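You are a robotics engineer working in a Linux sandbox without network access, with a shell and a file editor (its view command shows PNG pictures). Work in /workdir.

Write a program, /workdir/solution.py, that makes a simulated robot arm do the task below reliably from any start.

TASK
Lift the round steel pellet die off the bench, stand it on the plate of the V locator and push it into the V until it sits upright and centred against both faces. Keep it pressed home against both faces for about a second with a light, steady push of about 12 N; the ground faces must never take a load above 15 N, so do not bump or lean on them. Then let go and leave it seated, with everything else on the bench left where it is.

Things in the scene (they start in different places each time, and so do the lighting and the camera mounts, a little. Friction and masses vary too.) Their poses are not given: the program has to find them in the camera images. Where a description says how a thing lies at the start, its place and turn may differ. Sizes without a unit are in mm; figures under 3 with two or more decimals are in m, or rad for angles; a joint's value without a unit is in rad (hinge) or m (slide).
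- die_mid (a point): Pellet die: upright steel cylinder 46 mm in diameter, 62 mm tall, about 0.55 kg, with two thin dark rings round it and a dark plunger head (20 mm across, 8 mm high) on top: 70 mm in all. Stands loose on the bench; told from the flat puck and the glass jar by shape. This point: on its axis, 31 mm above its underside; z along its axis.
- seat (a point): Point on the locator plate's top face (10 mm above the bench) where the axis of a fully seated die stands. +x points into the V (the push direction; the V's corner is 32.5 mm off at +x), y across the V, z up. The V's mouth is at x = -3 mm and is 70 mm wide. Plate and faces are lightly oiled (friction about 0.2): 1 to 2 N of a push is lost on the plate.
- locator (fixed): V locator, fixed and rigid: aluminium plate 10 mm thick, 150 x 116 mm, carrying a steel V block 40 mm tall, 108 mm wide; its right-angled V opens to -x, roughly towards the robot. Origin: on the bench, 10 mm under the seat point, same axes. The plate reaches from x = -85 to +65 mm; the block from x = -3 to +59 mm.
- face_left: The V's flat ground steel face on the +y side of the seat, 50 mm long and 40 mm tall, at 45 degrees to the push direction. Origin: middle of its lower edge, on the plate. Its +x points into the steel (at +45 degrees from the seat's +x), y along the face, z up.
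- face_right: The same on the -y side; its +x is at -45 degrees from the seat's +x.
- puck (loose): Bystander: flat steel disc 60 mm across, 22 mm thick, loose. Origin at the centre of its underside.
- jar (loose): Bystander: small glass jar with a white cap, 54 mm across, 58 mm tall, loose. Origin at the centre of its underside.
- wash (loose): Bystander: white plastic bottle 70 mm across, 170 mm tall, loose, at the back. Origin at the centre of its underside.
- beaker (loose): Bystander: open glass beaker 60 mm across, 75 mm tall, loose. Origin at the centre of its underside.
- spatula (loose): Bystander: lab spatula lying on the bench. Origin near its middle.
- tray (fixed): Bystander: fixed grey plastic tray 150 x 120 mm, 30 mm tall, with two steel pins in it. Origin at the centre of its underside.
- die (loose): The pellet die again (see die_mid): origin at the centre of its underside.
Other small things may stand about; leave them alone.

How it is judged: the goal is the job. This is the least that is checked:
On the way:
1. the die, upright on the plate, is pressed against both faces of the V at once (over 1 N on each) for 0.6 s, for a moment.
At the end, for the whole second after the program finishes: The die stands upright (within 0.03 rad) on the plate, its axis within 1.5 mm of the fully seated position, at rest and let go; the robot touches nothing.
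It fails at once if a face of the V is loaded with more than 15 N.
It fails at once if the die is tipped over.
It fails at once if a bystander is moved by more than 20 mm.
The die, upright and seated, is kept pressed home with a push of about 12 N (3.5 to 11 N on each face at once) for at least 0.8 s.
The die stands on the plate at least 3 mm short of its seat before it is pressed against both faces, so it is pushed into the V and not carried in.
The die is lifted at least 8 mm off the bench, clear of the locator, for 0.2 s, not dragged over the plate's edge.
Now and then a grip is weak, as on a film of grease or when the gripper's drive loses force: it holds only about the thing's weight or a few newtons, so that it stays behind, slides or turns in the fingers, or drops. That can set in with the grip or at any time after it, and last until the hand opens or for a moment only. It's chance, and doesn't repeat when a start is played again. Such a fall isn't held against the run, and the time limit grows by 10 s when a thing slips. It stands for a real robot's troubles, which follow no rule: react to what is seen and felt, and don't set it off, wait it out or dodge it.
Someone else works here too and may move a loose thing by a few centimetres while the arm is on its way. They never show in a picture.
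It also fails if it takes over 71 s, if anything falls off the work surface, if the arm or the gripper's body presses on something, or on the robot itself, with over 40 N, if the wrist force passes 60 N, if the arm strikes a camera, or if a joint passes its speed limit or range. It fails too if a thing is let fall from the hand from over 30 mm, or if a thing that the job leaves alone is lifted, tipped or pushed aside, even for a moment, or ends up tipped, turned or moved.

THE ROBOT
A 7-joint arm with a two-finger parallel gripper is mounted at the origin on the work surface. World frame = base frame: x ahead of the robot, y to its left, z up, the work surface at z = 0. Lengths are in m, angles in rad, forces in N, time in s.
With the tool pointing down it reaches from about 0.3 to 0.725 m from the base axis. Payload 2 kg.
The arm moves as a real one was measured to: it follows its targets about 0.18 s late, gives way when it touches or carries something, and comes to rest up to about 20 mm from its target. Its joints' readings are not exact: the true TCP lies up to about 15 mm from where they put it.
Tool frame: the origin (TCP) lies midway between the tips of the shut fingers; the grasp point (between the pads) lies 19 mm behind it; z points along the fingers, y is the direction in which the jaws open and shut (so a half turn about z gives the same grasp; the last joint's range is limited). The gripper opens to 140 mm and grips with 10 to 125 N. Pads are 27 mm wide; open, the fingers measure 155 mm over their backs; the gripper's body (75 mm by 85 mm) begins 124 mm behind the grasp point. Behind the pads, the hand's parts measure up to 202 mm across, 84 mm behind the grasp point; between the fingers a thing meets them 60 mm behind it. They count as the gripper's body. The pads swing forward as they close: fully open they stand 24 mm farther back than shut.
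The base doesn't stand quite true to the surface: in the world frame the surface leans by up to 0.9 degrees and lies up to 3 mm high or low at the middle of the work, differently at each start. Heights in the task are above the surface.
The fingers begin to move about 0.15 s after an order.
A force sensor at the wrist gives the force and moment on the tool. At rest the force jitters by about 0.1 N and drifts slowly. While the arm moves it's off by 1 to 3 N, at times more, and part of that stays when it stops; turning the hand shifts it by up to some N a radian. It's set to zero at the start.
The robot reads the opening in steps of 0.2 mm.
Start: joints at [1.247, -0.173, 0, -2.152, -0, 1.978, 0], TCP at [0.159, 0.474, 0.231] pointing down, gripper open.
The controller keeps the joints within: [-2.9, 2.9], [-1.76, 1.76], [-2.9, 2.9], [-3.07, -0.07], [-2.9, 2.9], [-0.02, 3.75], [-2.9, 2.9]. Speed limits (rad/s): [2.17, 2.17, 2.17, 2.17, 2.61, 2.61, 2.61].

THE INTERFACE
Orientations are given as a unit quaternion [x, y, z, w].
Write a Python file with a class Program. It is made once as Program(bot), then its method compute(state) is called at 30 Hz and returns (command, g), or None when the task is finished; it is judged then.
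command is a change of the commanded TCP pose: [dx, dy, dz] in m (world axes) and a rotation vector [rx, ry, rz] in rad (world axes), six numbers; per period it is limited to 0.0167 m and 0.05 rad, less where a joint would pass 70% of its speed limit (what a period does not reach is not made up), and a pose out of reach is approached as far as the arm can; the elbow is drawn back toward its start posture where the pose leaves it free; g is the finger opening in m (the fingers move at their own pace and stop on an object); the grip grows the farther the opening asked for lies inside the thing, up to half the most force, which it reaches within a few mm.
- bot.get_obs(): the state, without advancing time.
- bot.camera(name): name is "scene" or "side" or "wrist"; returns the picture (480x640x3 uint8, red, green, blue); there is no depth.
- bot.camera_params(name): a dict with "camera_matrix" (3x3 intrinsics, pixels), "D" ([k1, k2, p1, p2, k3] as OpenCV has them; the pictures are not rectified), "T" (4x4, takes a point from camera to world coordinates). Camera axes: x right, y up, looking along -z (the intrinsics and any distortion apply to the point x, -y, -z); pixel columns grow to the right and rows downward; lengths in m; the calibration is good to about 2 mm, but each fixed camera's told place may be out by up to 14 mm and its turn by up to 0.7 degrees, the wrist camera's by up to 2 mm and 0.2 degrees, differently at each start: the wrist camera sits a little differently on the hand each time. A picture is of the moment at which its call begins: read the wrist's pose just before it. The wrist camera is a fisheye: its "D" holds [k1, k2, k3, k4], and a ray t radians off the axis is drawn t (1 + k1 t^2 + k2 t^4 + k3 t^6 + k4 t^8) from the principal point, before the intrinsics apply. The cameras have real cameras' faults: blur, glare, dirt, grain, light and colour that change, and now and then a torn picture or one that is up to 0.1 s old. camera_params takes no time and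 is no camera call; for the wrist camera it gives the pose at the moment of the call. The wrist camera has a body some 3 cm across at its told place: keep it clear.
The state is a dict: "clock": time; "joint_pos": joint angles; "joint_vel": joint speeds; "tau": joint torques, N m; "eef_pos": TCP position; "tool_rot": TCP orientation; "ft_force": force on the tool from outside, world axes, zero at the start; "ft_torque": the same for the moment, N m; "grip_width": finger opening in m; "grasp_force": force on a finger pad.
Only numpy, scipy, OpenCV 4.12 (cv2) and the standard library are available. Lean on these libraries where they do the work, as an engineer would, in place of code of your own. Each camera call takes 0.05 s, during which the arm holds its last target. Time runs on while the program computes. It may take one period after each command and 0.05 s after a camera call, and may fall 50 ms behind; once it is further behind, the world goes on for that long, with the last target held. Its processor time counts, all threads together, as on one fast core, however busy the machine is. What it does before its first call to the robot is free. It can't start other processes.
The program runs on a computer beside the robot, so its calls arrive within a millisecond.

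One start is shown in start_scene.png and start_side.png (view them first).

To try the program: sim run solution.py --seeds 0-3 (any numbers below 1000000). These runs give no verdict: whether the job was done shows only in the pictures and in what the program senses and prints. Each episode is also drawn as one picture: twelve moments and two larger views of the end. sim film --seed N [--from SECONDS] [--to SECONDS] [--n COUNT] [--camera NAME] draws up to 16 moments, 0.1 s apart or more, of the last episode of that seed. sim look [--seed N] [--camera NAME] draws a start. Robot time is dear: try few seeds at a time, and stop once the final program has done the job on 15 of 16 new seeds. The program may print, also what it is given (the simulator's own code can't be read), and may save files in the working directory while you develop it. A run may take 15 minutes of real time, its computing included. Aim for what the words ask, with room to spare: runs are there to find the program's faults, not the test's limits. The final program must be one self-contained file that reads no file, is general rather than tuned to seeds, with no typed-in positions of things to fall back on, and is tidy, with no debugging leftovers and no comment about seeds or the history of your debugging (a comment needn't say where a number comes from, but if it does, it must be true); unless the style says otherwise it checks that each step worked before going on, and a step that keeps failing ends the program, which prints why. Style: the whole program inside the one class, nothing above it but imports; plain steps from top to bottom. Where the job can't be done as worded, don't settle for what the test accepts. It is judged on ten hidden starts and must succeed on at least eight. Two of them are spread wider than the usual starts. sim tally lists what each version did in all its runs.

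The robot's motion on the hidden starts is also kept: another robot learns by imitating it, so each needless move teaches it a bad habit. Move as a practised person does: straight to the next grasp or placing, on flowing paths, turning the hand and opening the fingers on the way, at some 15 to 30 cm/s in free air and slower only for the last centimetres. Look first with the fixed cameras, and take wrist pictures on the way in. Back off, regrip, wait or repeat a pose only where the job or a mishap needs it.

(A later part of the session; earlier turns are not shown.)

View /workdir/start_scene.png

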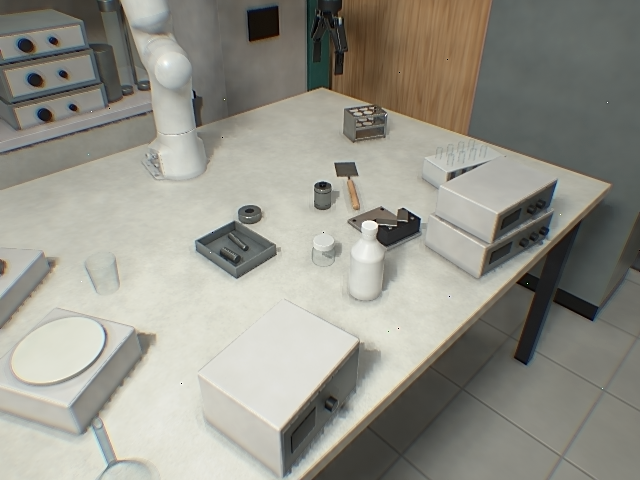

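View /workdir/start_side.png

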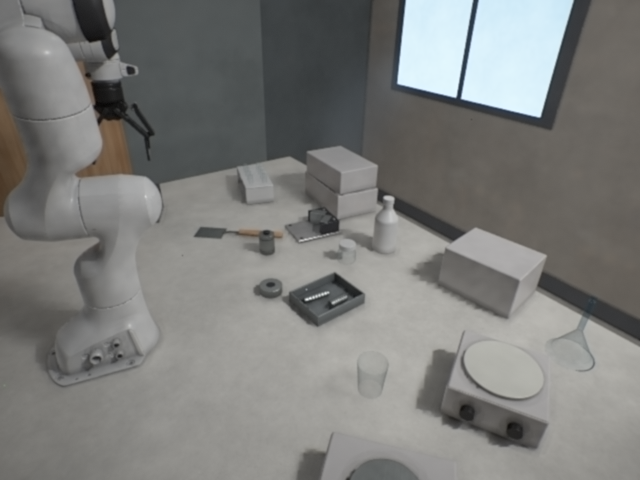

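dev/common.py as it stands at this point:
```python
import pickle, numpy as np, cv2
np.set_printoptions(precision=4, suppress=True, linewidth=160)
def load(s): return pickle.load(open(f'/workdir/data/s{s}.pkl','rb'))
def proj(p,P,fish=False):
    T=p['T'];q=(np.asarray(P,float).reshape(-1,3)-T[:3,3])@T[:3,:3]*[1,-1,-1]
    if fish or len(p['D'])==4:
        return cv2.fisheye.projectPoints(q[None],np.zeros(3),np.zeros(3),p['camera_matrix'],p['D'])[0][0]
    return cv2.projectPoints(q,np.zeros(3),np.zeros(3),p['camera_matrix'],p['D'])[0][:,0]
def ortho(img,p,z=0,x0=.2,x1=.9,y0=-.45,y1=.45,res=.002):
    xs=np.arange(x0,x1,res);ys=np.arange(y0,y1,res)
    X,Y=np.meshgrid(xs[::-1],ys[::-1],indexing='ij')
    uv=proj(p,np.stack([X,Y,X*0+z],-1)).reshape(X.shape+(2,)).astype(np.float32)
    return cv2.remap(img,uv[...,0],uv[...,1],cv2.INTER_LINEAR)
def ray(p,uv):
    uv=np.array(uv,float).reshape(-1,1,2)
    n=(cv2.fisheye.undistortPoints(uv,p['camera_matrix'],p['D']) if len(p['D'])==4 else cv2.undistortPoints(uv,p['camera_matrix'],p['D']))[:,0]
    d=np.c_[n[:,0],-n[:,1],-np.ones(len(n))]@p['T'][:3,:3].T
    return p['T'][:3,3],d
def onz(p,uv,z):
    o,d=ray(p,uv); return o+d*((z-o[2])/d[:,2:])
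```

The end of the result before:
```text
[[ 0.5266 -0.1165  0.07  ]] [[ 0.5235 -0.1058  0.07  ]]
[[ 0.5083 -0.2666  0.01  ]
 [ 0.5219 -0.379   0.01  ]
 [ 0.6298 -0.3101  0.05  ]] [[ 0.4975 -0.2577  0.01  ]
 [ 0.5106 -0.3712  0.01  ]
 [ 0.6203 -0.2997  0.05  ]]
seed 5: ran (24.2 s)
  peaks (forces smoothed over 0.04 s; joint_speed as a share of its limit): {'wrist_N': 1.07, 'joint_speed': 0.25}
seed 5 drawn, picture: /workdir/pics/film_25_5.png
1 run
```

```bash
cd /workdir/dev; python3 - <<'E'
from common import *
from scipy.spatial.transform import Rotation as R
log,pics=pickle.load(open('../data/ex1.pkl','rb'))
cv2.imwrite('../m0.png',np.vstack([np.hstack([p[2][...,::-1] for p in pics[3*i:3*i+3]]) for i in range(2)]))
for l in log[::6]:
    print('%.2f'%l['clock'],l['cp']*1e3//.1/10,np.round((l['eef_pos']-l['cp'])*1e3,1),np.round((R.from_quat(l['tool_rot'])*R.from_quat(l['cr']).inv()).as_rotvec(),3),np.round(l['ft_force'],2),round(l['grip_width'],4))
s,p,_=pics[1];Rt=R.from_quat(s['tool_rot']).as_matrix();print(Rt.T@(p['T'][:3,3]-s['eef_pos']),Rt.T@p['T'][:3,:3],s['joint_pos'])
E
python3 -c "import matplotlib"
```

View /workdir/m0.png

View /workdir/pics/film_25_5.png

```text
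0.00 [158.9 472.9 229.5] [-0.1  0.2  0. ] [-0.  0.  0.] [0. 0. 0.] 0.14
0.20 [164.7 463.7 229. ] [-5.9  9.4  0.5] [-0.     0.     0.021] [-0.07  0.15 -0.03] 0.1301
0.40 [178.3 442.1 227.8] [-15.8  26.8  -1.2] [-0.005  0.004  0.06 ] [-0.68  0.61  0.39] 0.0901
0.60 [198.5 410.2 226.1] [-21.5  41.4  -3.5] [-0.013  0.011  0.092] [-0.32  0.85 -0.49] 0.09
0.80 [224.1 369.7 223.9] [-26.1  51.5  -1.9] [-0.011  0.02   0.115] [ 0.48  1.77 -0.72] 0.09
1.00 [253.7 322.8 221.4] [-28.8  57.8   0. ] [-0.009  0.02   0.131] [-1.08  1.45  1.45] 0.09
1.20 [286.2 271.4 218.6] [-30.3  61.5   0.8] [-0.007  0.019  0.143] [-0.44  1.58  0.59] 0.09
1.40 [320.3 217.3 215.7] [-31.3  62.7   1. ] [-0.004  0.017  0.148] [ 1.64 -1.23 -0.18] 0.09
1.60 [354.9 162.6 212.8] [-32.7  61.6   1.2] [-0.003  0.016  0.142] [ 1.81  1.39 -1.4 ] 0.09
1.80 [388.6 109.2 209.9] [-35.1  58.8   1.5] [-0.002  0.016  0.126] [ 1.56 -1.22 -0.55] 0.09
2.00 [420.3  59.  207.2] [-39.5  56.4   1.8] [0.01  0.007 0.11 ] [ 1.93 -0.48  1.15] 0.09
2.20 [448.7  14.1 204.8] [-41.7  52.8   1.6] [ 0.021 -0.002  0.097] [ 1.14  0.03 -0.2 ] 0.09
2.40 [472.6 -23.8 202.7] [-37.3  43.8   1.6] [ 0.011 -0.008  0.083] [ 0.96 -2.34  0.34] 0.09
2.60 [490.7 -52.5 201.2] [-31.2  32.7   0.5] [-0.001 -0.007  0.063] [ 2.84 -0.87  0.75] 0.09
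2.80 [501.9 -70.2 200.2] [-23.7  21.6  -0.7] [-0.004 -0.003  0.036] [ 2.75 -0.9   0.05] 0.09
3.00 [504.9 -75.1 199.9] [-14.2   7.4  -2.1] [-0.005 -0.     0.004] [ 2.77 -2.16  0.16] 0.09
3.25 [504.9 -75.1 199.9] [-8.3 -0.1 -3.3] [-0.008  0.002 -0.013] [ 2.15 -0.9   0.1 ] 0.09
3.45 [504.9 -75.1 199.9] [-7.8  1.4 -2.7] [-0.009  0.001 -0.013] [ 1.82 -0.97 -0.2 ] 0.09
3.65 [504.9 -75.1 199.9] [-7.7  1.3 -2.1] [-0.009  0.    -0.014] [ 1.96 -0.62 -0.49] 0.09
3.85 [504.9 -75.1 199.9] [-7.8  1.  -2. ] [-0.01   0.    -0.014] [ 1.86 -1.16 -0.35] 0.09
4.05 [504.9 -75.1 199.5] [-7.8  1.  -1.7] [-0.01   0.001 -0.014] [ 2.06 -0.95 -0.15] 0.09
4.30 [504.9 -75.1 183.5] [-8.   1.  13.9] [-0.011  0.002 -0.014] [ 1.47 -0.91  0.42] 0.09
4.50 [504.9 -75.  155. ] [-4.6  0.4 33.8] [-0.011  0.    -0.014] [ 2.06 -0.33  1.02] 0.09
4.70 [504.9 -75.  128.9] [-2.4  0.  32.1] [-0.012  0.001 -0.014] [ 2.24 -0.58  0.12] 0.09
4.90 [504.9 -75.  119.9] [-3.1 -0.2 11.2] [-0.014  0.007 -0.013] [ 1.95  0.31 -1.3 ] 0.09
5.10 [504.9 -75.  119.9] [-4.  -0.6 -1.8] [-0.016  0.013 -0.013] [ 2.36  0.04 -0.81] 0.09
5.30 [504.9 -75.  119.9] [-3.6 -0.8 -1.9] [-0.015  0.012 -0.013] [ 2.44 -0.66  0.08] 0.09
5.50 [504.9 -75.  119.9] [-3.6 -0.8 -1.9] [-0.015  0.011 -0.014] [ 2.39 -0.61  0.05] 0.09
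5.70 [504.9 -75.  119.9] [-3.5 -0.8 -1.8] [-0.015  0.011 -0.014] [ 2.44 -0.85 -0.18] 0.09
5.90 [504.9 -75.  120.4] [-3.5 -0.7 -2.2] [-0.015  0.011 -0.014] [ 2.46 -0.9  -0.06] 0.09
6.15 [504.9 -75.  136.4] [ -3.5  -0.7 -18.2] [-0.015  0.011 -0.014] [ 2.43 -0.83  0.05] 0.09
6.35 [504.9 -75.  164.9] [ -0.4  -0.8 -40.2] [-0.015  0.002 -0.013] [ 2.45 -1.15 -1.6 ] 0.09
6.55 [504.9 -75.  191. ] [  1.4  -0.2 -39.9] [-0.012 -0.003 -0.013] [ 2.1  -1.12 -0.91] 0.09
6.75 [505.1 -75.5 199.9] [  1.8   0.8 -18.1] [-0.01  -0.009 -0.014] [ 2.33 -1.96  0.91] 0.09
6.95 [510.9 -93.5 199.9] [-3.6 18.2 -4.7] [-0.01  -0.014 -0.015] [2.14 0.35 0.08] 0.09
7.15 [ 522.8 -130.6  199.9] [-14.5  41.9  -3.1] [-0.011 -0.017 -0.013] [0.52 0.45 0.15] 0.09
7.35 [ 537.4 -176.3  199.9] [-21.2  51.7  -1. ] [-0.016 -0.021 -0.012] [ 1.76 -0.05  0.55] 0.09
7.55 [ 551.6 -220.3  199.9] [-22.6  49.1  -1. ] [-0.017 -0.02  -0.014] [ 0.69 -1.2   0.52] 0.09
7.75 [ 561.8 -252.2  199.9] [-19.2  36.3  -2.2] [-0.017 -0.017 -0.015] [ 2.08 -0.67 -0.56] 0.09
7.95 [ 564.9 -262.   199.9] [-11.1  12.9  -3.6] [-0.017 -0.012 -0.017] [ 2.74 -1.22 -0.35] 0.09
8.15 [ 564.9 -262.   199.9] [-5.3 -1.1 -5.1] [-0.019 -0.008 -0.018] [ 2.26 -1.55 -0.09] 0.09
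8.35 [ 564.9 -262.   199.9] [-3.1  0.2 -4.7] [-0.018 -0.007 -0.014] [ 2.43 -0.52  0.03] 0.09
8.55 [ 564.9 -262.   199.9] [-2.2  1.5 -4.2] [-0.016 -0.008 -0.012] [ 2.29 -0.47 -0.03] 0.09
8.75 [ 564.9 -262.   199.9] [-2.1  1.6 -4.3] [-0.014 -0.009 -0.013] [ 2.44 -0.76  0.04] 0.09
8.95 [ 564.9 -262.   199.6] [-1.8  2.  -4.1] [-0.012 -0.01  -0.012] [ 1.9  -0.64  0.18] 0.09
9.20 [ 563.6 -262.   184.8] [-0.2  2.5 10.5] [-0.01  -0.01  -0.012] [ 2.21 -0.77  0.4 ] 0.09
9.40 [ 560.9 -262.   155.9] [ 0.6  3.1 32.1] [-0.005 -0.001 -0.012] [ 2.4  -0.22  0.33] 0.09
9.60 [ 558.  -262.   123.5] [ 1.9  2.2 37.7] [-0.004  0.005 -0.014] [ 2.3  -1.68  1.44] 0.09
9.80 [ 555.7 -262.    98.1] [ 1.2  1.7 27.4] [-0.005  0.009 -0.016] [ 2.27 -1.82 -0.42] 0.09
10.00 [ 554.9 -262.    89.9] [-1.3  1.9  7.7] [-0.005  0.012 -0.017] [ 1.67 -0.72 -0.29] 0.09
10.20 [ 554.9 -262.    89.9] [-3.   2.4 -2.7] [-0.003  0.014 -0.017] [ 2.2  -0.71 -0.73] 0.09
10.40 [ 554.9 -262.    89.9] [-2.4  2.7 -2.8] [-0.002  0.012 -0.017] [ 2.16 -0.81  0.08] 0.09
10.60 [ 554.9 -262.    89.9] [-2.2  3.1 -2.8] [-0.001  0.011 -0.017] [ 2.13 -0.68 -0.09] 0.09
10.80 [ 554.9 -262.    89.9] [-2.   3.4 -2.9] [ 0.001  0.011 -0.017] [ 2.23 -0.79  0.17] 0.09
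11.00 [ 554.9 -262.    89.9] [-1.9  3.7 -3. ] [ 0.002  0.01  -0.017] [ 2.22 -0.79  0.11] 0.09
11.25 [ 554.9 -262.    89.9] [-1.7  4.  -3. ] [ 0.004  0.009 -0.017] [ 2.2  -0.81 -0.04] 0.0801
11.45 [ 554.9 -262.    89.9] [-1.6  4.3 -3. ] [ 0.005  0.009 -0.017] [ 2.16 -0.68  0.03] 0.046
11.65 [ 554.9 -262.    89.9] [-1.4  4.5 -3.1] [ 0.006  0.009 -0.017] [ 2.55 -0.74  0.11] 0.046
11.85 [ 554.9 -262.    89.9] [-1.3  4.8 -3.1] [ 0.007  0.008 -0.017] [ 1.97 -0.84  0.21] 0.046
12.05 [ 555.  -262.    89.9] [-1.2  5.  -3.1] [ 0.008  0.008 -0.017] [ 2.1  -0.68  0.1 ] 0.046
12.30 [ 555.9 -262.    89.9] [-2.1  5.2 -3.2] [ 0.008  0.007 -0.017] [ 1.9  -0.67 -0.08] 0.046
12.50 [ 558.  -262.    89.9] [-3.9  5.6 -3.2] [ 0.009  0.007 -0.017] [ 2.18 -0.92 -0.13] 0.046
12.70 [ 560.7 -262.    89.9] [-6.   6.5 -3.2] [ 0.01   0.006 -0.015] [ 2.01 -0.92 -0.  ] 0.046
12.90 [ 563.7 -262.    89.9] [-8.3  7.7 -3.1] [ 0.01   0.005 -0.014] [ 1.79 -0.75 -0.11] 0.046
13.10 [ 566.5 -262.    89.9] [-9.6  8.5 -2.3] [ 0.01   0.003 -0.012] [ 1.79 -0.43 -0.36] 0.046
13.30 [ 568.7 -262.    89.9] [-9.2  8.8 -0.8] [ 0.009 -0.001 -0.01 ] [ 1.93 -0.71 -0.17] 0.046
13.50 [ 569.9 -262.    89.9] [-7.8  8.7 -0.8] [ 0.009 -0.003 -0.008] [ 1.95 -0.87 -0.09] 0.046
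13.70 [ 569.9 -262.    89.9] [-6.2  8.5 -1.3] [ 0.009 -0.003 -0.008] [ 2.1  -0.78 -0.37] 0.046
13.90 [ 569.9 -262.    89.9] [-5.7  8.4 -1.5] [ 0.009 -0.004 -0.008] [ 2.2  -0.74 -0.19] 0.046
14.10 [ 568.  -262.    89.9] [-3.7  8.3 -1.5] [ 0.01  -0.004 -0.008] [ 1.99 -0.73 -0.06] 0.046
14.30 [ 563.9 -262.    89.9] [ 0.2  7.9 -1.5] [ 0.01  -0.004 -0.009] [ 2.29 -0.75 -0.1 ] 0.046
14.50 [ 558.4 -262.    89.9] [ 5.   6.4 -1.5] [ 0.01  -0.004 -0.011] [ 1.99 -0.8   0.  ] 0.046
14.70 [ 552.5 -262.    89.9] [ 9.2  4.5 -2.1] [ 0.01  -0.002 -0.015] [ 2.19 -0.78  0.07] 0.046
14.90 [ 546.9 -262.    89.9] [10.2  3.8 -5. ] [ 0.012  0.004 -0.018] [ 2.24 -1.18 -0.58] 0.046
15.10 [ 542.5 -262.    89.9] [ 9.1  3.7 -5.9] [ 0.013  0.007 -0.021] [ 2.18 -0.38 -0.27] 0.046
15.30 [ 540.1 -262.    89.9] [ 6.8  3.8 -5.1] [ 0.013  0.007 -0.023] [ 1.9  -1.11 -0.38] 0.046
15.50 [ 539.9 -262.    89.9] [ 4.   4.1 -4.7] [ 0.013  0.007 -0.024] [ 1.88 -1.08 -0.1 ] 0.046
15.70 [ 540.  -262.    89.9] [ 3.2  4.4 -4.7] [ 0.013  0.007 -0.023] [ 2.19 -1.05 -0.3 ] 0.046
15.90 [ 540.9 -261.1   89.9] [ 2.3  3.7 -4.8] [ 0.013  0.007 -0.023] [ 2.05 -1.05 -0.17] 0.046
16.10 [ 543.  -259.    89.9] [ 0.7  2.6 -4.8] [ 0.014  0.007 -0.021] [ 2.12 -1.01  0.27] 0.046
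16.30 [ 545.7 -256.3   89.9] [-0.9  2.  -4.8] [ 0.015  0.006 -0.018] [ 2.49 -1.06  0.02] 0.046
16.50 [ 548.7 -253.3   89.9] [-2.4  1.9 -4.8] [ 0.016  0.005 -0.013] [ 2.44 -1.04  0.14] 0.046
16.70 [ 551.5 -250.5   89.9] [-3.7  2.2 -4.8] [ 0.017  0.004 -0.008] [ 2.02 -0.91  0.03] 0.046
16.90 [ 553.7 -248.3   89.9] [-4.5  2.9 -4.7] [ 0.018  0.004 -0.003] [ 1.97 -1.03  0.15] 0.046
17.10 [ 554.9 -247.1   89.9] [-4.5  4.  -4.7] [0.019 0.003 0.001] [ 2.06 -1.06  0.02] 0.046
17.30 [ 554.9 -247.    89.9] [-4.   5.1 -4.7] [0.019 0.003 0.003] [ 2.19 -0.79  0.22] 0.046
17.50 [ 554.9 -247.1   89.9] [-4.   5.2 -4.7] [0.019 0.003 0.003] [ 2.07 -0.74 -0.06] 0.046
17.70 [ 554.9 -249.    89.9] [-4.   7.1 -4.7] [0.019 0.003 0.003] [ 1.91 -0.85 -0.3 ] 0.046
17.90 [ 554.9 -253.1   89.9] [-3.9 11.2 -4.7] [0.019 0.002 0.003] [ 2.01 -0.88 -0.39] 0.046
18.10 [ 554.9 -258.6   89.9] [-3.8 16.1 -4.5] [0.019 0.002 0.002] [ 2.24 -0.54 -0.24] 0.046
18.30 [ 554.9 -264.5   89.9] [-4.1 17.7 -3.3] [ 0.017 -0.    -0.004] [ 1.61 -0.49 -0.24] 0.046
18.50 [ 554.9 -270.1   89.9] [-4.7 17.1 -1.6] [ 0.014 -0.003 -0.012] [ 2.53 -1.34 -0.03] 0.046
18.70 [ 554.9 -274.5   89.9] [-4.7 16.  -0.7] [ 0.012 -0.006 -0.019] [ 2.28 -0.35  0.04] 0.046
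18.90 [ 554.9 -276.9   89.9] [-4.2 13.7 -1. ] [ 0.011 -0.007 -0.021] [ 1.97 -0.67  0.09] 0.046
19.10 [ 554.9 -277.    89.9] [-3.7 11.2 -1.5] [ 0.01  -0.008 -0.022] [ 1.98 -0.93 -0.08] 0.046
19.30 [ 554.9 -277.    90. ] [-3.4 10.7 -1.6] [ 0.01  -0.008 -0.022] [ 1.92 -0.66  0.09] 0.046
19.50 [ 554.9 -276.1   90.9] [-3.3  9.7 -2.4] [ 0.01  -0.008 -0.022] [ 1.99 -0.76 -0.04] 0.046
19.70 [ 554.9 -274.    93. ] [-3.1  7.5 -4.3] [ 0.01  -0.008 -0.022] [ 2.15 -0.56  0.11] 0.046
19.90 [ 554.9 -271.3   95.7] [-2.5  4.5 -6.4] [ 0.009 -0.01  -0.022] [ 2.12 -0.74  0.05] 0.046
20.10 [ 554.9 -268.3   98.7] [-1.3  1.7 -8.6] [ 0.009 -0.011 -0.021] [ 1.66 -0.98  0.03] 0.046
20.30 [ 554.9 -265.5  101.5] [  0.7   0.6 -10.5] [ 0.009 -0.014 -0.017] [ 1.83 -0.77 -0.12] 0.046
20.50 [ 554.9 -263.3  103.7] [  2.3   0.5 -11.1] [ 0.008 -0.016 -0.013] [ 2.38 -0.78 -0.01] 0.046
20.70 [ 554.9 -262.1  104.9] [ 2.9  1.3 -9.7] [ 0.009 -0.016 -0.01 ] [ 2.17 -1.41 -0.32] 0.046
20.90 [ 554.9 -262.   104.9] [ 3.1  2.3 -8. ] [ 0.009 -0.017 -0.008] [ 1.97 -1.01  0.02] 0.046
21.10 [ 554.9 -262.   104.9] [ 3.1  2.4 -7.7] [ 0.009 -0.017 -0.008] [ 1.92 -1.02  0.25] 0.046
21.30 [ 554.9 -262.   104. ] [ 3.1  2.4 -6.8] [ 0.009 -0.017 -0.008] [ 2.1  -1.07  0.09] 0.046
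21.50 [ 554.9 -262.   101.9] [ 3.1  2.4 -4.7] [ 0.009 -0.017 -0.008] [ 2.06 -0.99  0.17] 0.046
21.70 [ 554.9 -262.    99.2] [ 3.1  2.4 -2. ] [ 0.009 -0.017 -0.008] [ 2.11 -1.13  0.03] 0.046
21.90 [ 554.9 -262.    96.2] [3.1 2.4 1. ] [ 0.009 -0.017 -0.008] [ 2.15 -1.09  0.11] 0.046
22.10 [ 554.9 -262.    93.4] [2.8 2.5 3.3] [ 0.009 -0.016 -0.008] [ 2.44 -1.    0.18] 0.046
22.30 [ 554.9 -262.    91.2] [1.7 3.  3.1] [ 0.011 -0.012 -0.008] [ 2.27 -0.32  0.04] 0.046
22.50 [ 554.9 -262.    90. ] [0.7 3.5 1.8] [ 0.012 -0.009 -0.008] [ 1.8  -1.1   0.13] 0.046
22.70 [ 554.9 -262.    89.9] [0.3 3.7 0.6] [ 0.013 -0.007 -0.008] [ 2.02 -0.66  0.14] 0.046
[-0.0811  0.0191 -0.224 ] [[ 0.0006 -0.9706 -0.2408]
 [-1.     -0.0004 -0.0008]
 [ 0.0007  0.2408 -0.9706]] [ 0.2026 -0.1502 -0.3313 -2.2045 -0.0668  2.062  -0.0798]
Traceback (most recent call last):
  File "<string>", line 1, in <module>
    import matplotlib
ModuleNotFoundError: No module named 'matplotlib'
```

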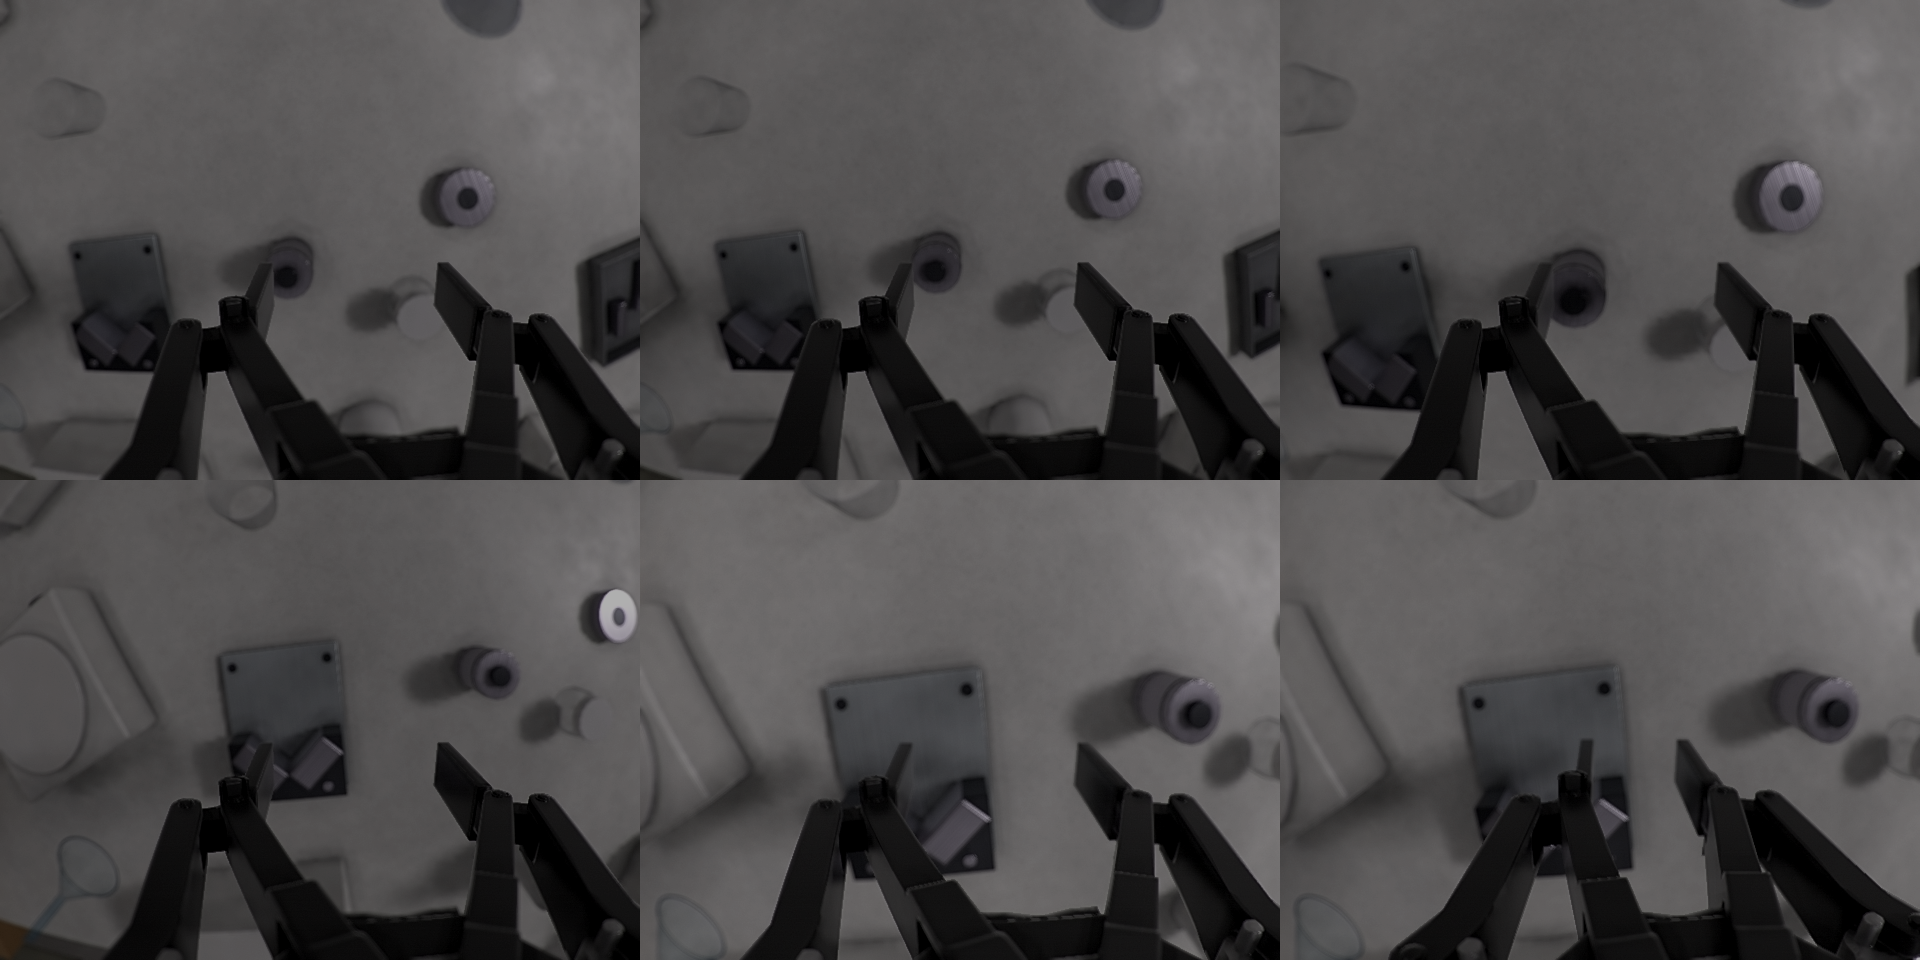

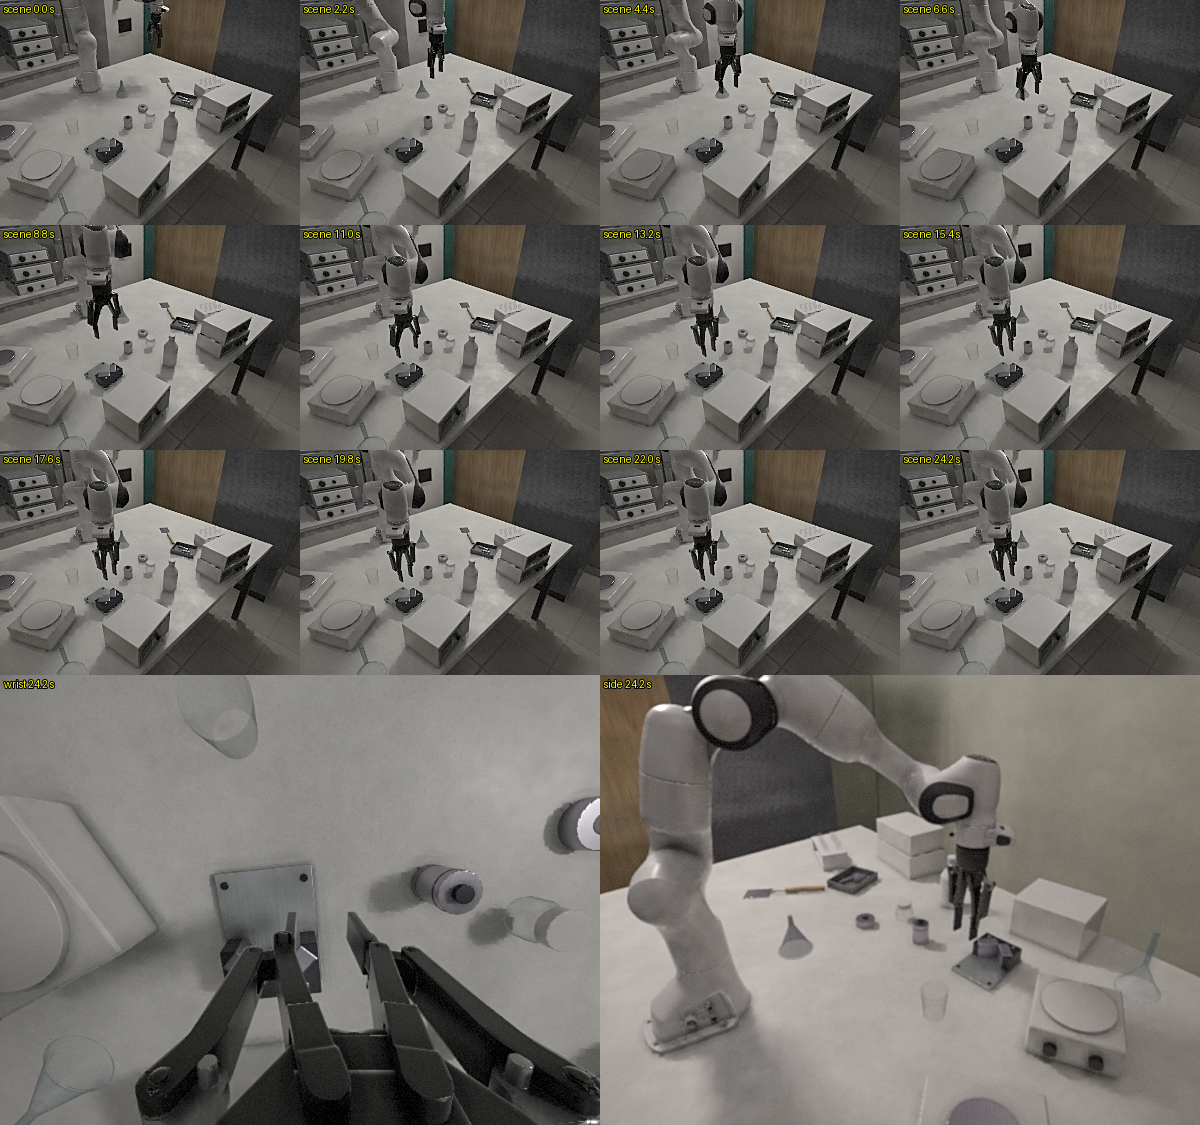

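```bash
cd /workdir/dev; cat > v1.py <<'E'
from common import *
from scipy import ndimage
import time
cv2.setNumThreads(1)
def mkview(img,p,sig=1.0,g0=.03):
    K=p['camera_matrix'];D=p['D']
    g=cv2.cvtColor(img,cv2.COLOR_RGB2GRAY).astype(np.float32)
    if len(D)==4:
        K2=K.copy();K2[:2,2]+=(80,40)
        m=cv2.fisheye.initUndistortRectifyMap(K,D,np.eye(3),K2,(800,560),cv2.CV_16SC2);K=K2
    else: m=cv2.initUndistortRectifyMap(K,D,None,K,(640,480),cv2.CV_16SC2)
    g=cv2.remap(g,*m,cv2.INTER_LINEAR,borderMode=cv2.BORDER_REPLICATE)
    L=np.log(cv2.GaussianBlur(g,(0,0),sig)+8)
    G=(cv2.Sobel(L,-1,1,0)+1j*cv2.Sobel(L,-1,0,1))/8
    P=K@np.diag([1,-1,-1])@np.linalg.inv(p['T'])[:3]
    return dict(P=P.astype(np.float32),eye=p['T'][:3,3],G=G,U=(G/(np.abs(G)+g0)).astype(np.complex64),g=g)
def pix(v,X):
    h=X@v['P'][:,:3].T+v['P'][:,3]
    return (h[...,0]+1j*h[...,1])/h[...,2]
def arc(r,z,a0,a1,n,s=0,c=(0,0)):
    a=np.radians(a0+(a1-a0)*(np.arange(n)+.5)/n)
    return np.c_[c[0]+r*np.cos(a),c[1]+r*np.sin(a),a*0+z,-np.sin(a),np.cos(a),a*0,a*0+s]
def line(p,q,n,s=0):
    p,q=np.array(p,float),np.array(q,float);u=(np.arange(n)[:,None]+.5)/n
    return np.c_[p+u*(q-p),np.tile((q-p)/np.linalg.norm(q-p),(n,1)),np.full(n,s)]
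def sides(r0,z0,r1,z1,n,s=0): return np.r_[line((0,r0,z0),(0,r1,z1),n,s),line((0,-r1,z1),(0,-r0,z0),n,s)]
def mm(*a): m=np.vstack(a);m[:,:3]/=1000;return m.astype(np.float32)
# sign: +1 = dark on the left of the tangent as seen
DIE=mm(arc(23,62,90,270,8),arc(23,0,-80,80,6,-1*0),sides(23,4,23,58,6),arc(10,66,0,360,10,1))
PUCK=mm(arc(30,22,0,360,14),arc(30,0,-80,80,7),sides(30,2,30,20,2),arc(11,22,0,360,8,1))
JAR=mm(arc(25,58,0,360,12),arc(25,47,-80,80,6),arc(27,0,-80,80,5),sides(27,4,27,38,4),sides(25,48,25,58,1))
BOT=mm(arc(35,0,-80,80,7),sides(35,5,35,110,9),sides(33,120,17,142,2),sides(17,155,17,170,2),arc(17,170,0,360,8))
def mirror(m): return np.r_[m,m*[1,-1,1,-1,1,-1,1]]
LOC=mm(mirror(np.vstack([line((-85,58,10),(-85,0,10),4),line((-10,58,10),(-85,58,10),5),
  line((-3,35,50),(32.5,0,50),4),line((11,49,50),(46.6,14,50),4),line((32.5,0,50),(46.6,14,50),1),line((-3,54,50),(59,54,50),4),line((59,54,50),(59,0,50),4),
  line((-3,35,50),(-3,54,50),1),line((-3,54,10),(59,54,10),3),line((-3,54,10),(-3,54,50),2),line((59,54,10),(59,54,50),2),arc(5,10,0,360,4,1,(-73,46))])))
def score(v,m,poses,rnd=False):
    poses=np.asarray(poses,np.float32)
    yaw=np.arctan2(v['eye'][1]-poses[:,1],v['eye'][0]-poses[:,0]).astype(np.float32) if rnd else poses[:,3]
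    c,s=np.cos(yaw)[:,None],np.sin(yaw)[:,None]
    P=v['P']
    def hom(q,w):
        return [c*(P[i,0]*q[:,0]+P[i,1]*q[:,1])+s*(P[i,1]*q[:,0]-P[i,0]*q[:,1])+P[i,2]*q[:,2]+w*(poses[:,:3]@P[i,:3]+P[i,3])[:,None] for i in range(3)]
    h=hom(m[:,:3],1);t=hom(m[:,3:6],0)
    u,w=h[0]/h[2],h[1]/h[2]
    tu,tw=t[0]-u*t[2],t[1]-w*t[2];n=np.hypot(tu,tw)+1e-9
    U=v['U'].view(np.float32).reshape(v['U'].shape+(2,))
    g=np.concatenate([cv2.remap(U,u[i:i+30000],w[i:i+30000],cv2.INTER_LINEAR) for i in range(0,len(u),30000)])
    across=(g[...,1]*tu-g[...,0]*tw)/n;along=(g[...,0]*tu+g[...,1]*tw)/n
    return (np.where(m[:,6]!=0,across*m[:,6],np.abs(across))-np.abs(along)).mean(1)
def search(vs,m,step,yaws=None):
    xs=np.arange(.3,.86,step);ys=np.arange(-.45,.45,step)
    g=np.stack(np.meshgrid(xs,ys,[0],[0] if yaws is None else yaws,indexing='ij'),-1)[:,:,0]
    S=[score(v,m,g.reshape(-1,4),yaws is None).reshape(g.shape[:3]) for v in vs]
    k=2*int(.012/step)+1
    tot=sum(ndimage.maximum_filter(s,(k,k,1)) for s in S)/2
    out=[]
    t=tot.copy()
    for _ in range(2):
        i=np.unravel_index(t.argmax(),t.shape)
        near=(np.abs(g[...,:2]-g[i][:2]).max(-1)<.0125)&(g[...,3]==g[i][3])
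        each=[g[np.unravel_index(np.where(near,s,-9).argmax(),s.shape)] for s in S]
        out.append((t[i],each,[s[near].max() for s in S]))
        t[np.linalg.norm(g[...,:2]-g[i][:2],axis=-1)<.06]=-9
    return out
def draw(im,v,m,pose,rnd,col,k):
    yaw=np.arctan2(v['eye'][1]-pose[1],v['eye'][0]-pose[0]) if rnd else pose[3]
    c,s=np.cos(yaw),np.sin(yaw);X=m[:,:3]@np.array([[c,s,0],[-s,c,0],[0,0,1]])+pose[:3]
    for z in pix(v,X): cv2.circle(im,(int((z.real+.5)*k),int((z.imag+.5)*k)),1,col,-1)
if __name__=='__main__':
  tiles=[]
  for s in range(24):
    d=load(s);vs=[mkview(d[c][0],d[c+'_p']) for c in('scene','side')]
    ims=[cv2.resize(cv2.cvtColor(v['g'].astype(np.uint8),cv2.COLOR_GRAY2BGR),None,fx=2,fy=2) for v in vs]
    txt=f'{s:2d}'
    for nm,m,st,y,col in(('die',DIE,.004,None,(0,0,255)),('puck',PUCK,.005,None,(255,0,0)),('jar',JAR,.004,None,(0,200,0)),('bot',BOT,.005,None,(255,0,255)),('loc',LOC,.006,np.arange(-.6,.61,.1),(0,255,255))):
        t=time.time();o=search(vs,m,st,y);t=time.time()-t
        txt+=f' |{nm} {o[0][0]:.2f}/{o[1][0]:.2f} {np.mean(o[0][1],0)[[0,1]].round(2)}'
        for im,v,p in zip(ims,vs,o[0][1]): draw(im,v,m,p,y is None,col,2)
    print(txt,round(o[0][1][0][3],1),round(t,2))
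    tiles.append(np.hstack([ims[0][300:700,300:900],ims[1][340:740,440:940]]))
  for k in range(3): cv2.imwrite(f'../m{k}.png',np.vstack([np.hstack(tiles[8*k+2*i:8*k+2*i+2]) for i in range(4)]))
E
python3 v1.py
```

View /workdir/m0.png

```text
 0 |die 0.50/0.26 [0.48 0.02] |puck 0.46/0.22 [ 0.46 -0.07] |jar 0.37/0.31 [0.48 0.02] |bot 0.39/0.21 [0.74 0.03] |loc 0.34/0.18 [ 0.56 -0.32] -0.4 13.79
 1 |die 0.50/0.27 [0.52 0.07] |puck 0.61/0.27 [ 0.47 -0.08] |jar 0.32/0.32 [0.52 0.08] |bot 0.34/0.19 [ 0.8  -0.04] |loc 0.36/0.19 [ 0.62 -0.25] 0.2 13.55
 2 |die 0.50/0.23 [0.44 0.03] |puck 0.49/0.25 [0.35 0.08] |jar 0.39/0.33 [0.44 0.03] |bot 0.51/0.20 [ 0.75 -0.01] |loc 0.40/0.25 [ 0.56 -0.12] -0.3 8.76
 3 |die 0.57/0.23 [0.57 0.01] |puck 0.62/0.26 [ 0.4  -0.07] |jar 0.41/0.32 [0.57 0.02] |bot 0.47/0.20 [0.77 0.04] |loc 0.40/0.25 [ 0.59 -0.21] -0.3 3.91
 4 |die 0.47/0.21 [0.68 0.09] |puck 0.67/0.29 [0.46 0.05] |jar 0.35/0.32 [0.68 0.1 ] |bot 0.44/0.19 [0.78 0.02] |loc 0.38/0.22 [ 0.61 -0.15] -0.3 11.43
 5 |die 0.69/0.23 [ 0.53 -0.11] |puck 0.58/0.28 [0.46 0.07] |jar 0.43/0.28 [ 0.53 -0.11] |bot 0.48/0.23 [ 0.74 -0.02] |loc 0.37/0.22 [ 0.59 -0.31] 0.1 11.43
 6 |die 0.54/0.22 [ 0.55 -0.14] |puck 0.58/0.26 [0.48 0.11] |jar 0.38/0.30 [ 0.55 -0.13] |bot 0.34/0.20 [ 0.79 -0.  ] |loc 0.39/0.22 [ 0.62 -0.3 ] -0.1 9.84
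 7 |die 0.65/0.22 [0.59 0.01] |puck 0.59/0.26 [ 0.45 -0.05] |jar 0.41/0.27 [0.59 0.02] |bot 0.46/0.23 [ 0.75 -0.02] |loc 0.34/0.21 [0.54 0.3 ] -0.2 4.26
 8 |die 0.43/0.22 [0.45 0.11] |puck 0.47/0.23 [ 0.46 -0.12] |jar 0.41/0.27 [0.46 0.1 ] |bot 0.28/0.21 [0.78 0.07] |loc 0.37/0.21 [ 0.62 -0.31] 0.2 11.75
 9 |die 0.62/0.25 [0.46 0.03] |puck 0.49/0.30 [ 0.44 -0.06] |jar 0.43/0.31 [0.46 0.04] |bot 0.51/0.19 [ 0.71 -0.02] |loc 0.33/0.23 [0.52 0.32] 0.2 8.69
10 |die 0.53/0.24 [ 0.48 -0.01] |puck 0.58/0.30 [0.6  0.04] |jar 0.41/0.36 [ 0.48 -0.  ] |bot 0.46/0.19 [0.78 0.03] |loc 0.30/0.26 [ 0.68 -0.12] -0.3 3.64
11 |die 0.56/0.24 [0.53 0.11] |puck 0.55/0.23 [ 0.45 -0.09] |jar 0.37/0.29 [0.53 0.11] |bot 0.31/0.17 [ 0.72 -0.05] |loc 0.41/0.27 [ 0.48 -0.26] 0.3 7.76
12 |die 0.54/0.21 [ 0.46 -0.06] |puck 0.38/0.25 [0.63 0.05] |jar 0.37/0.27 [ 0.47 -0.06] |bot 0.32/0.16 [0.72 0.03] |loc 0.23/0.17 [ 0.52 -0.27] -0.1 10.21
13 |die 0.65/0.24 [0.62 0.08] |puck 0.51/0.29 [ 0.47 -0.08] |jar 0.44/0.29 [0.62 0.08] |bot 0.44/0.19 [0.81 0.07] |loc 0.38/0.24 [0.59 0.27] -0.0 5.65
14 |die 0.66/0.21 [ 0.63 -0.05] |puck 0.62/0.25 [0.43 0.07] |jar 0.43/0.26 [ 0.63 -0.04] |bot 0.39/0.18 [ 0.73 -0.01] |loc 0.35/0.21 [0.51 0.29] 0.2 11.24
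15 |die 0.62/0.20 [0.51 0.04] |puck 0.59/0.25 [ 0.46 -0.04] |jar 0.37/0.25 [0.52 0.05] |bot 0.39/0.21 [ 0.71 -0.01] |loc 0.33/0.21 [ 0.67 -0.13] -0.4 5.41
16 |die 0.65/0.26 [ 0.45 -0.01] |puck 0.59/0.26 [0.57 0.05] |jar 0.44/0.28 [ 0.44 -0.  ] |bot 0.35/0.16 [0.79 0.06] |loc 0.35/0.22 [0.65 0.17] -0.1 8.73
17 |die 0.53/0.22 [0.46 0.08] |puck 0.59/0.28 [ 0.42 -0.12] |jar 0.37/0.29 [0.47 0.1 ] |bot 0.51/0.23 [0.78 0.02] |loc 0.39/0.21 [ 0.61 -0.17] -0.1 8.28
18 |die 0.49/0.27 [0.51 0.05] |puck 0.52/0.25 [ 0.47 -0.07] |jar 0.30/0.26 [0.51 0.06] |bot 0.29/0.18 [0.8  0.03] |loc 0.36/0.27 [0.55 0.19] -0.3 9.32
19 |die 0.59/0.25 [ 0.54 -0.05] |puck 0.61/0.24 [ 0.44 -0.03] |jar 0.40/0.31 [ 0.54 -0.04] |bot 0.42/0.17 [ 0.73 -0.03] |loc 0.37/0.18 [ 0.51 -0.18] -0.2 9.68
20 |die 0.66/0.24 [0.56 0.02] |puck 0.57/0.26 [ 0.43 -0.11] |jar 0.43/0.32 [0.56 0.02] |bot 0.36/0.17 [ 0.77 -0.02] |loc 0.38/0.27 [0.55 0.21] -0.0 5.2
21 |die 0.53/0.22 [0.45 0.05] |puck 0.46/0.27 [0.58 0.02] |jar 0.35/0.30 [0.45 0.05] |bot 0.43/0.29 [ 0.77 -0.05] |loc 0.34/0.17 [ 0.49 -0.21] -0.3 7.54
22 |die 0.50/0.25 [0.5  0.03] |puck 0.55/0.28 [ 0.46 -0.11] |jar 0.33/0.31 [0.5  0.04] |bot 0.44/0.24 [0.74 0.02] |loc 0.33/0.22 [0.56 0.26] -0.3 10.11
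23 |die 0.60/0.29 [0.53 0.14] |puck 0.62/0.25 [ 0.46 -0.07] |jar 0.42/0.30 [0.53 0.15] |bot 0.48/0.18 [0.78 0.05] |loc 0.46/0.21 [ 0.5  -0.26] -0.1 4.5
```

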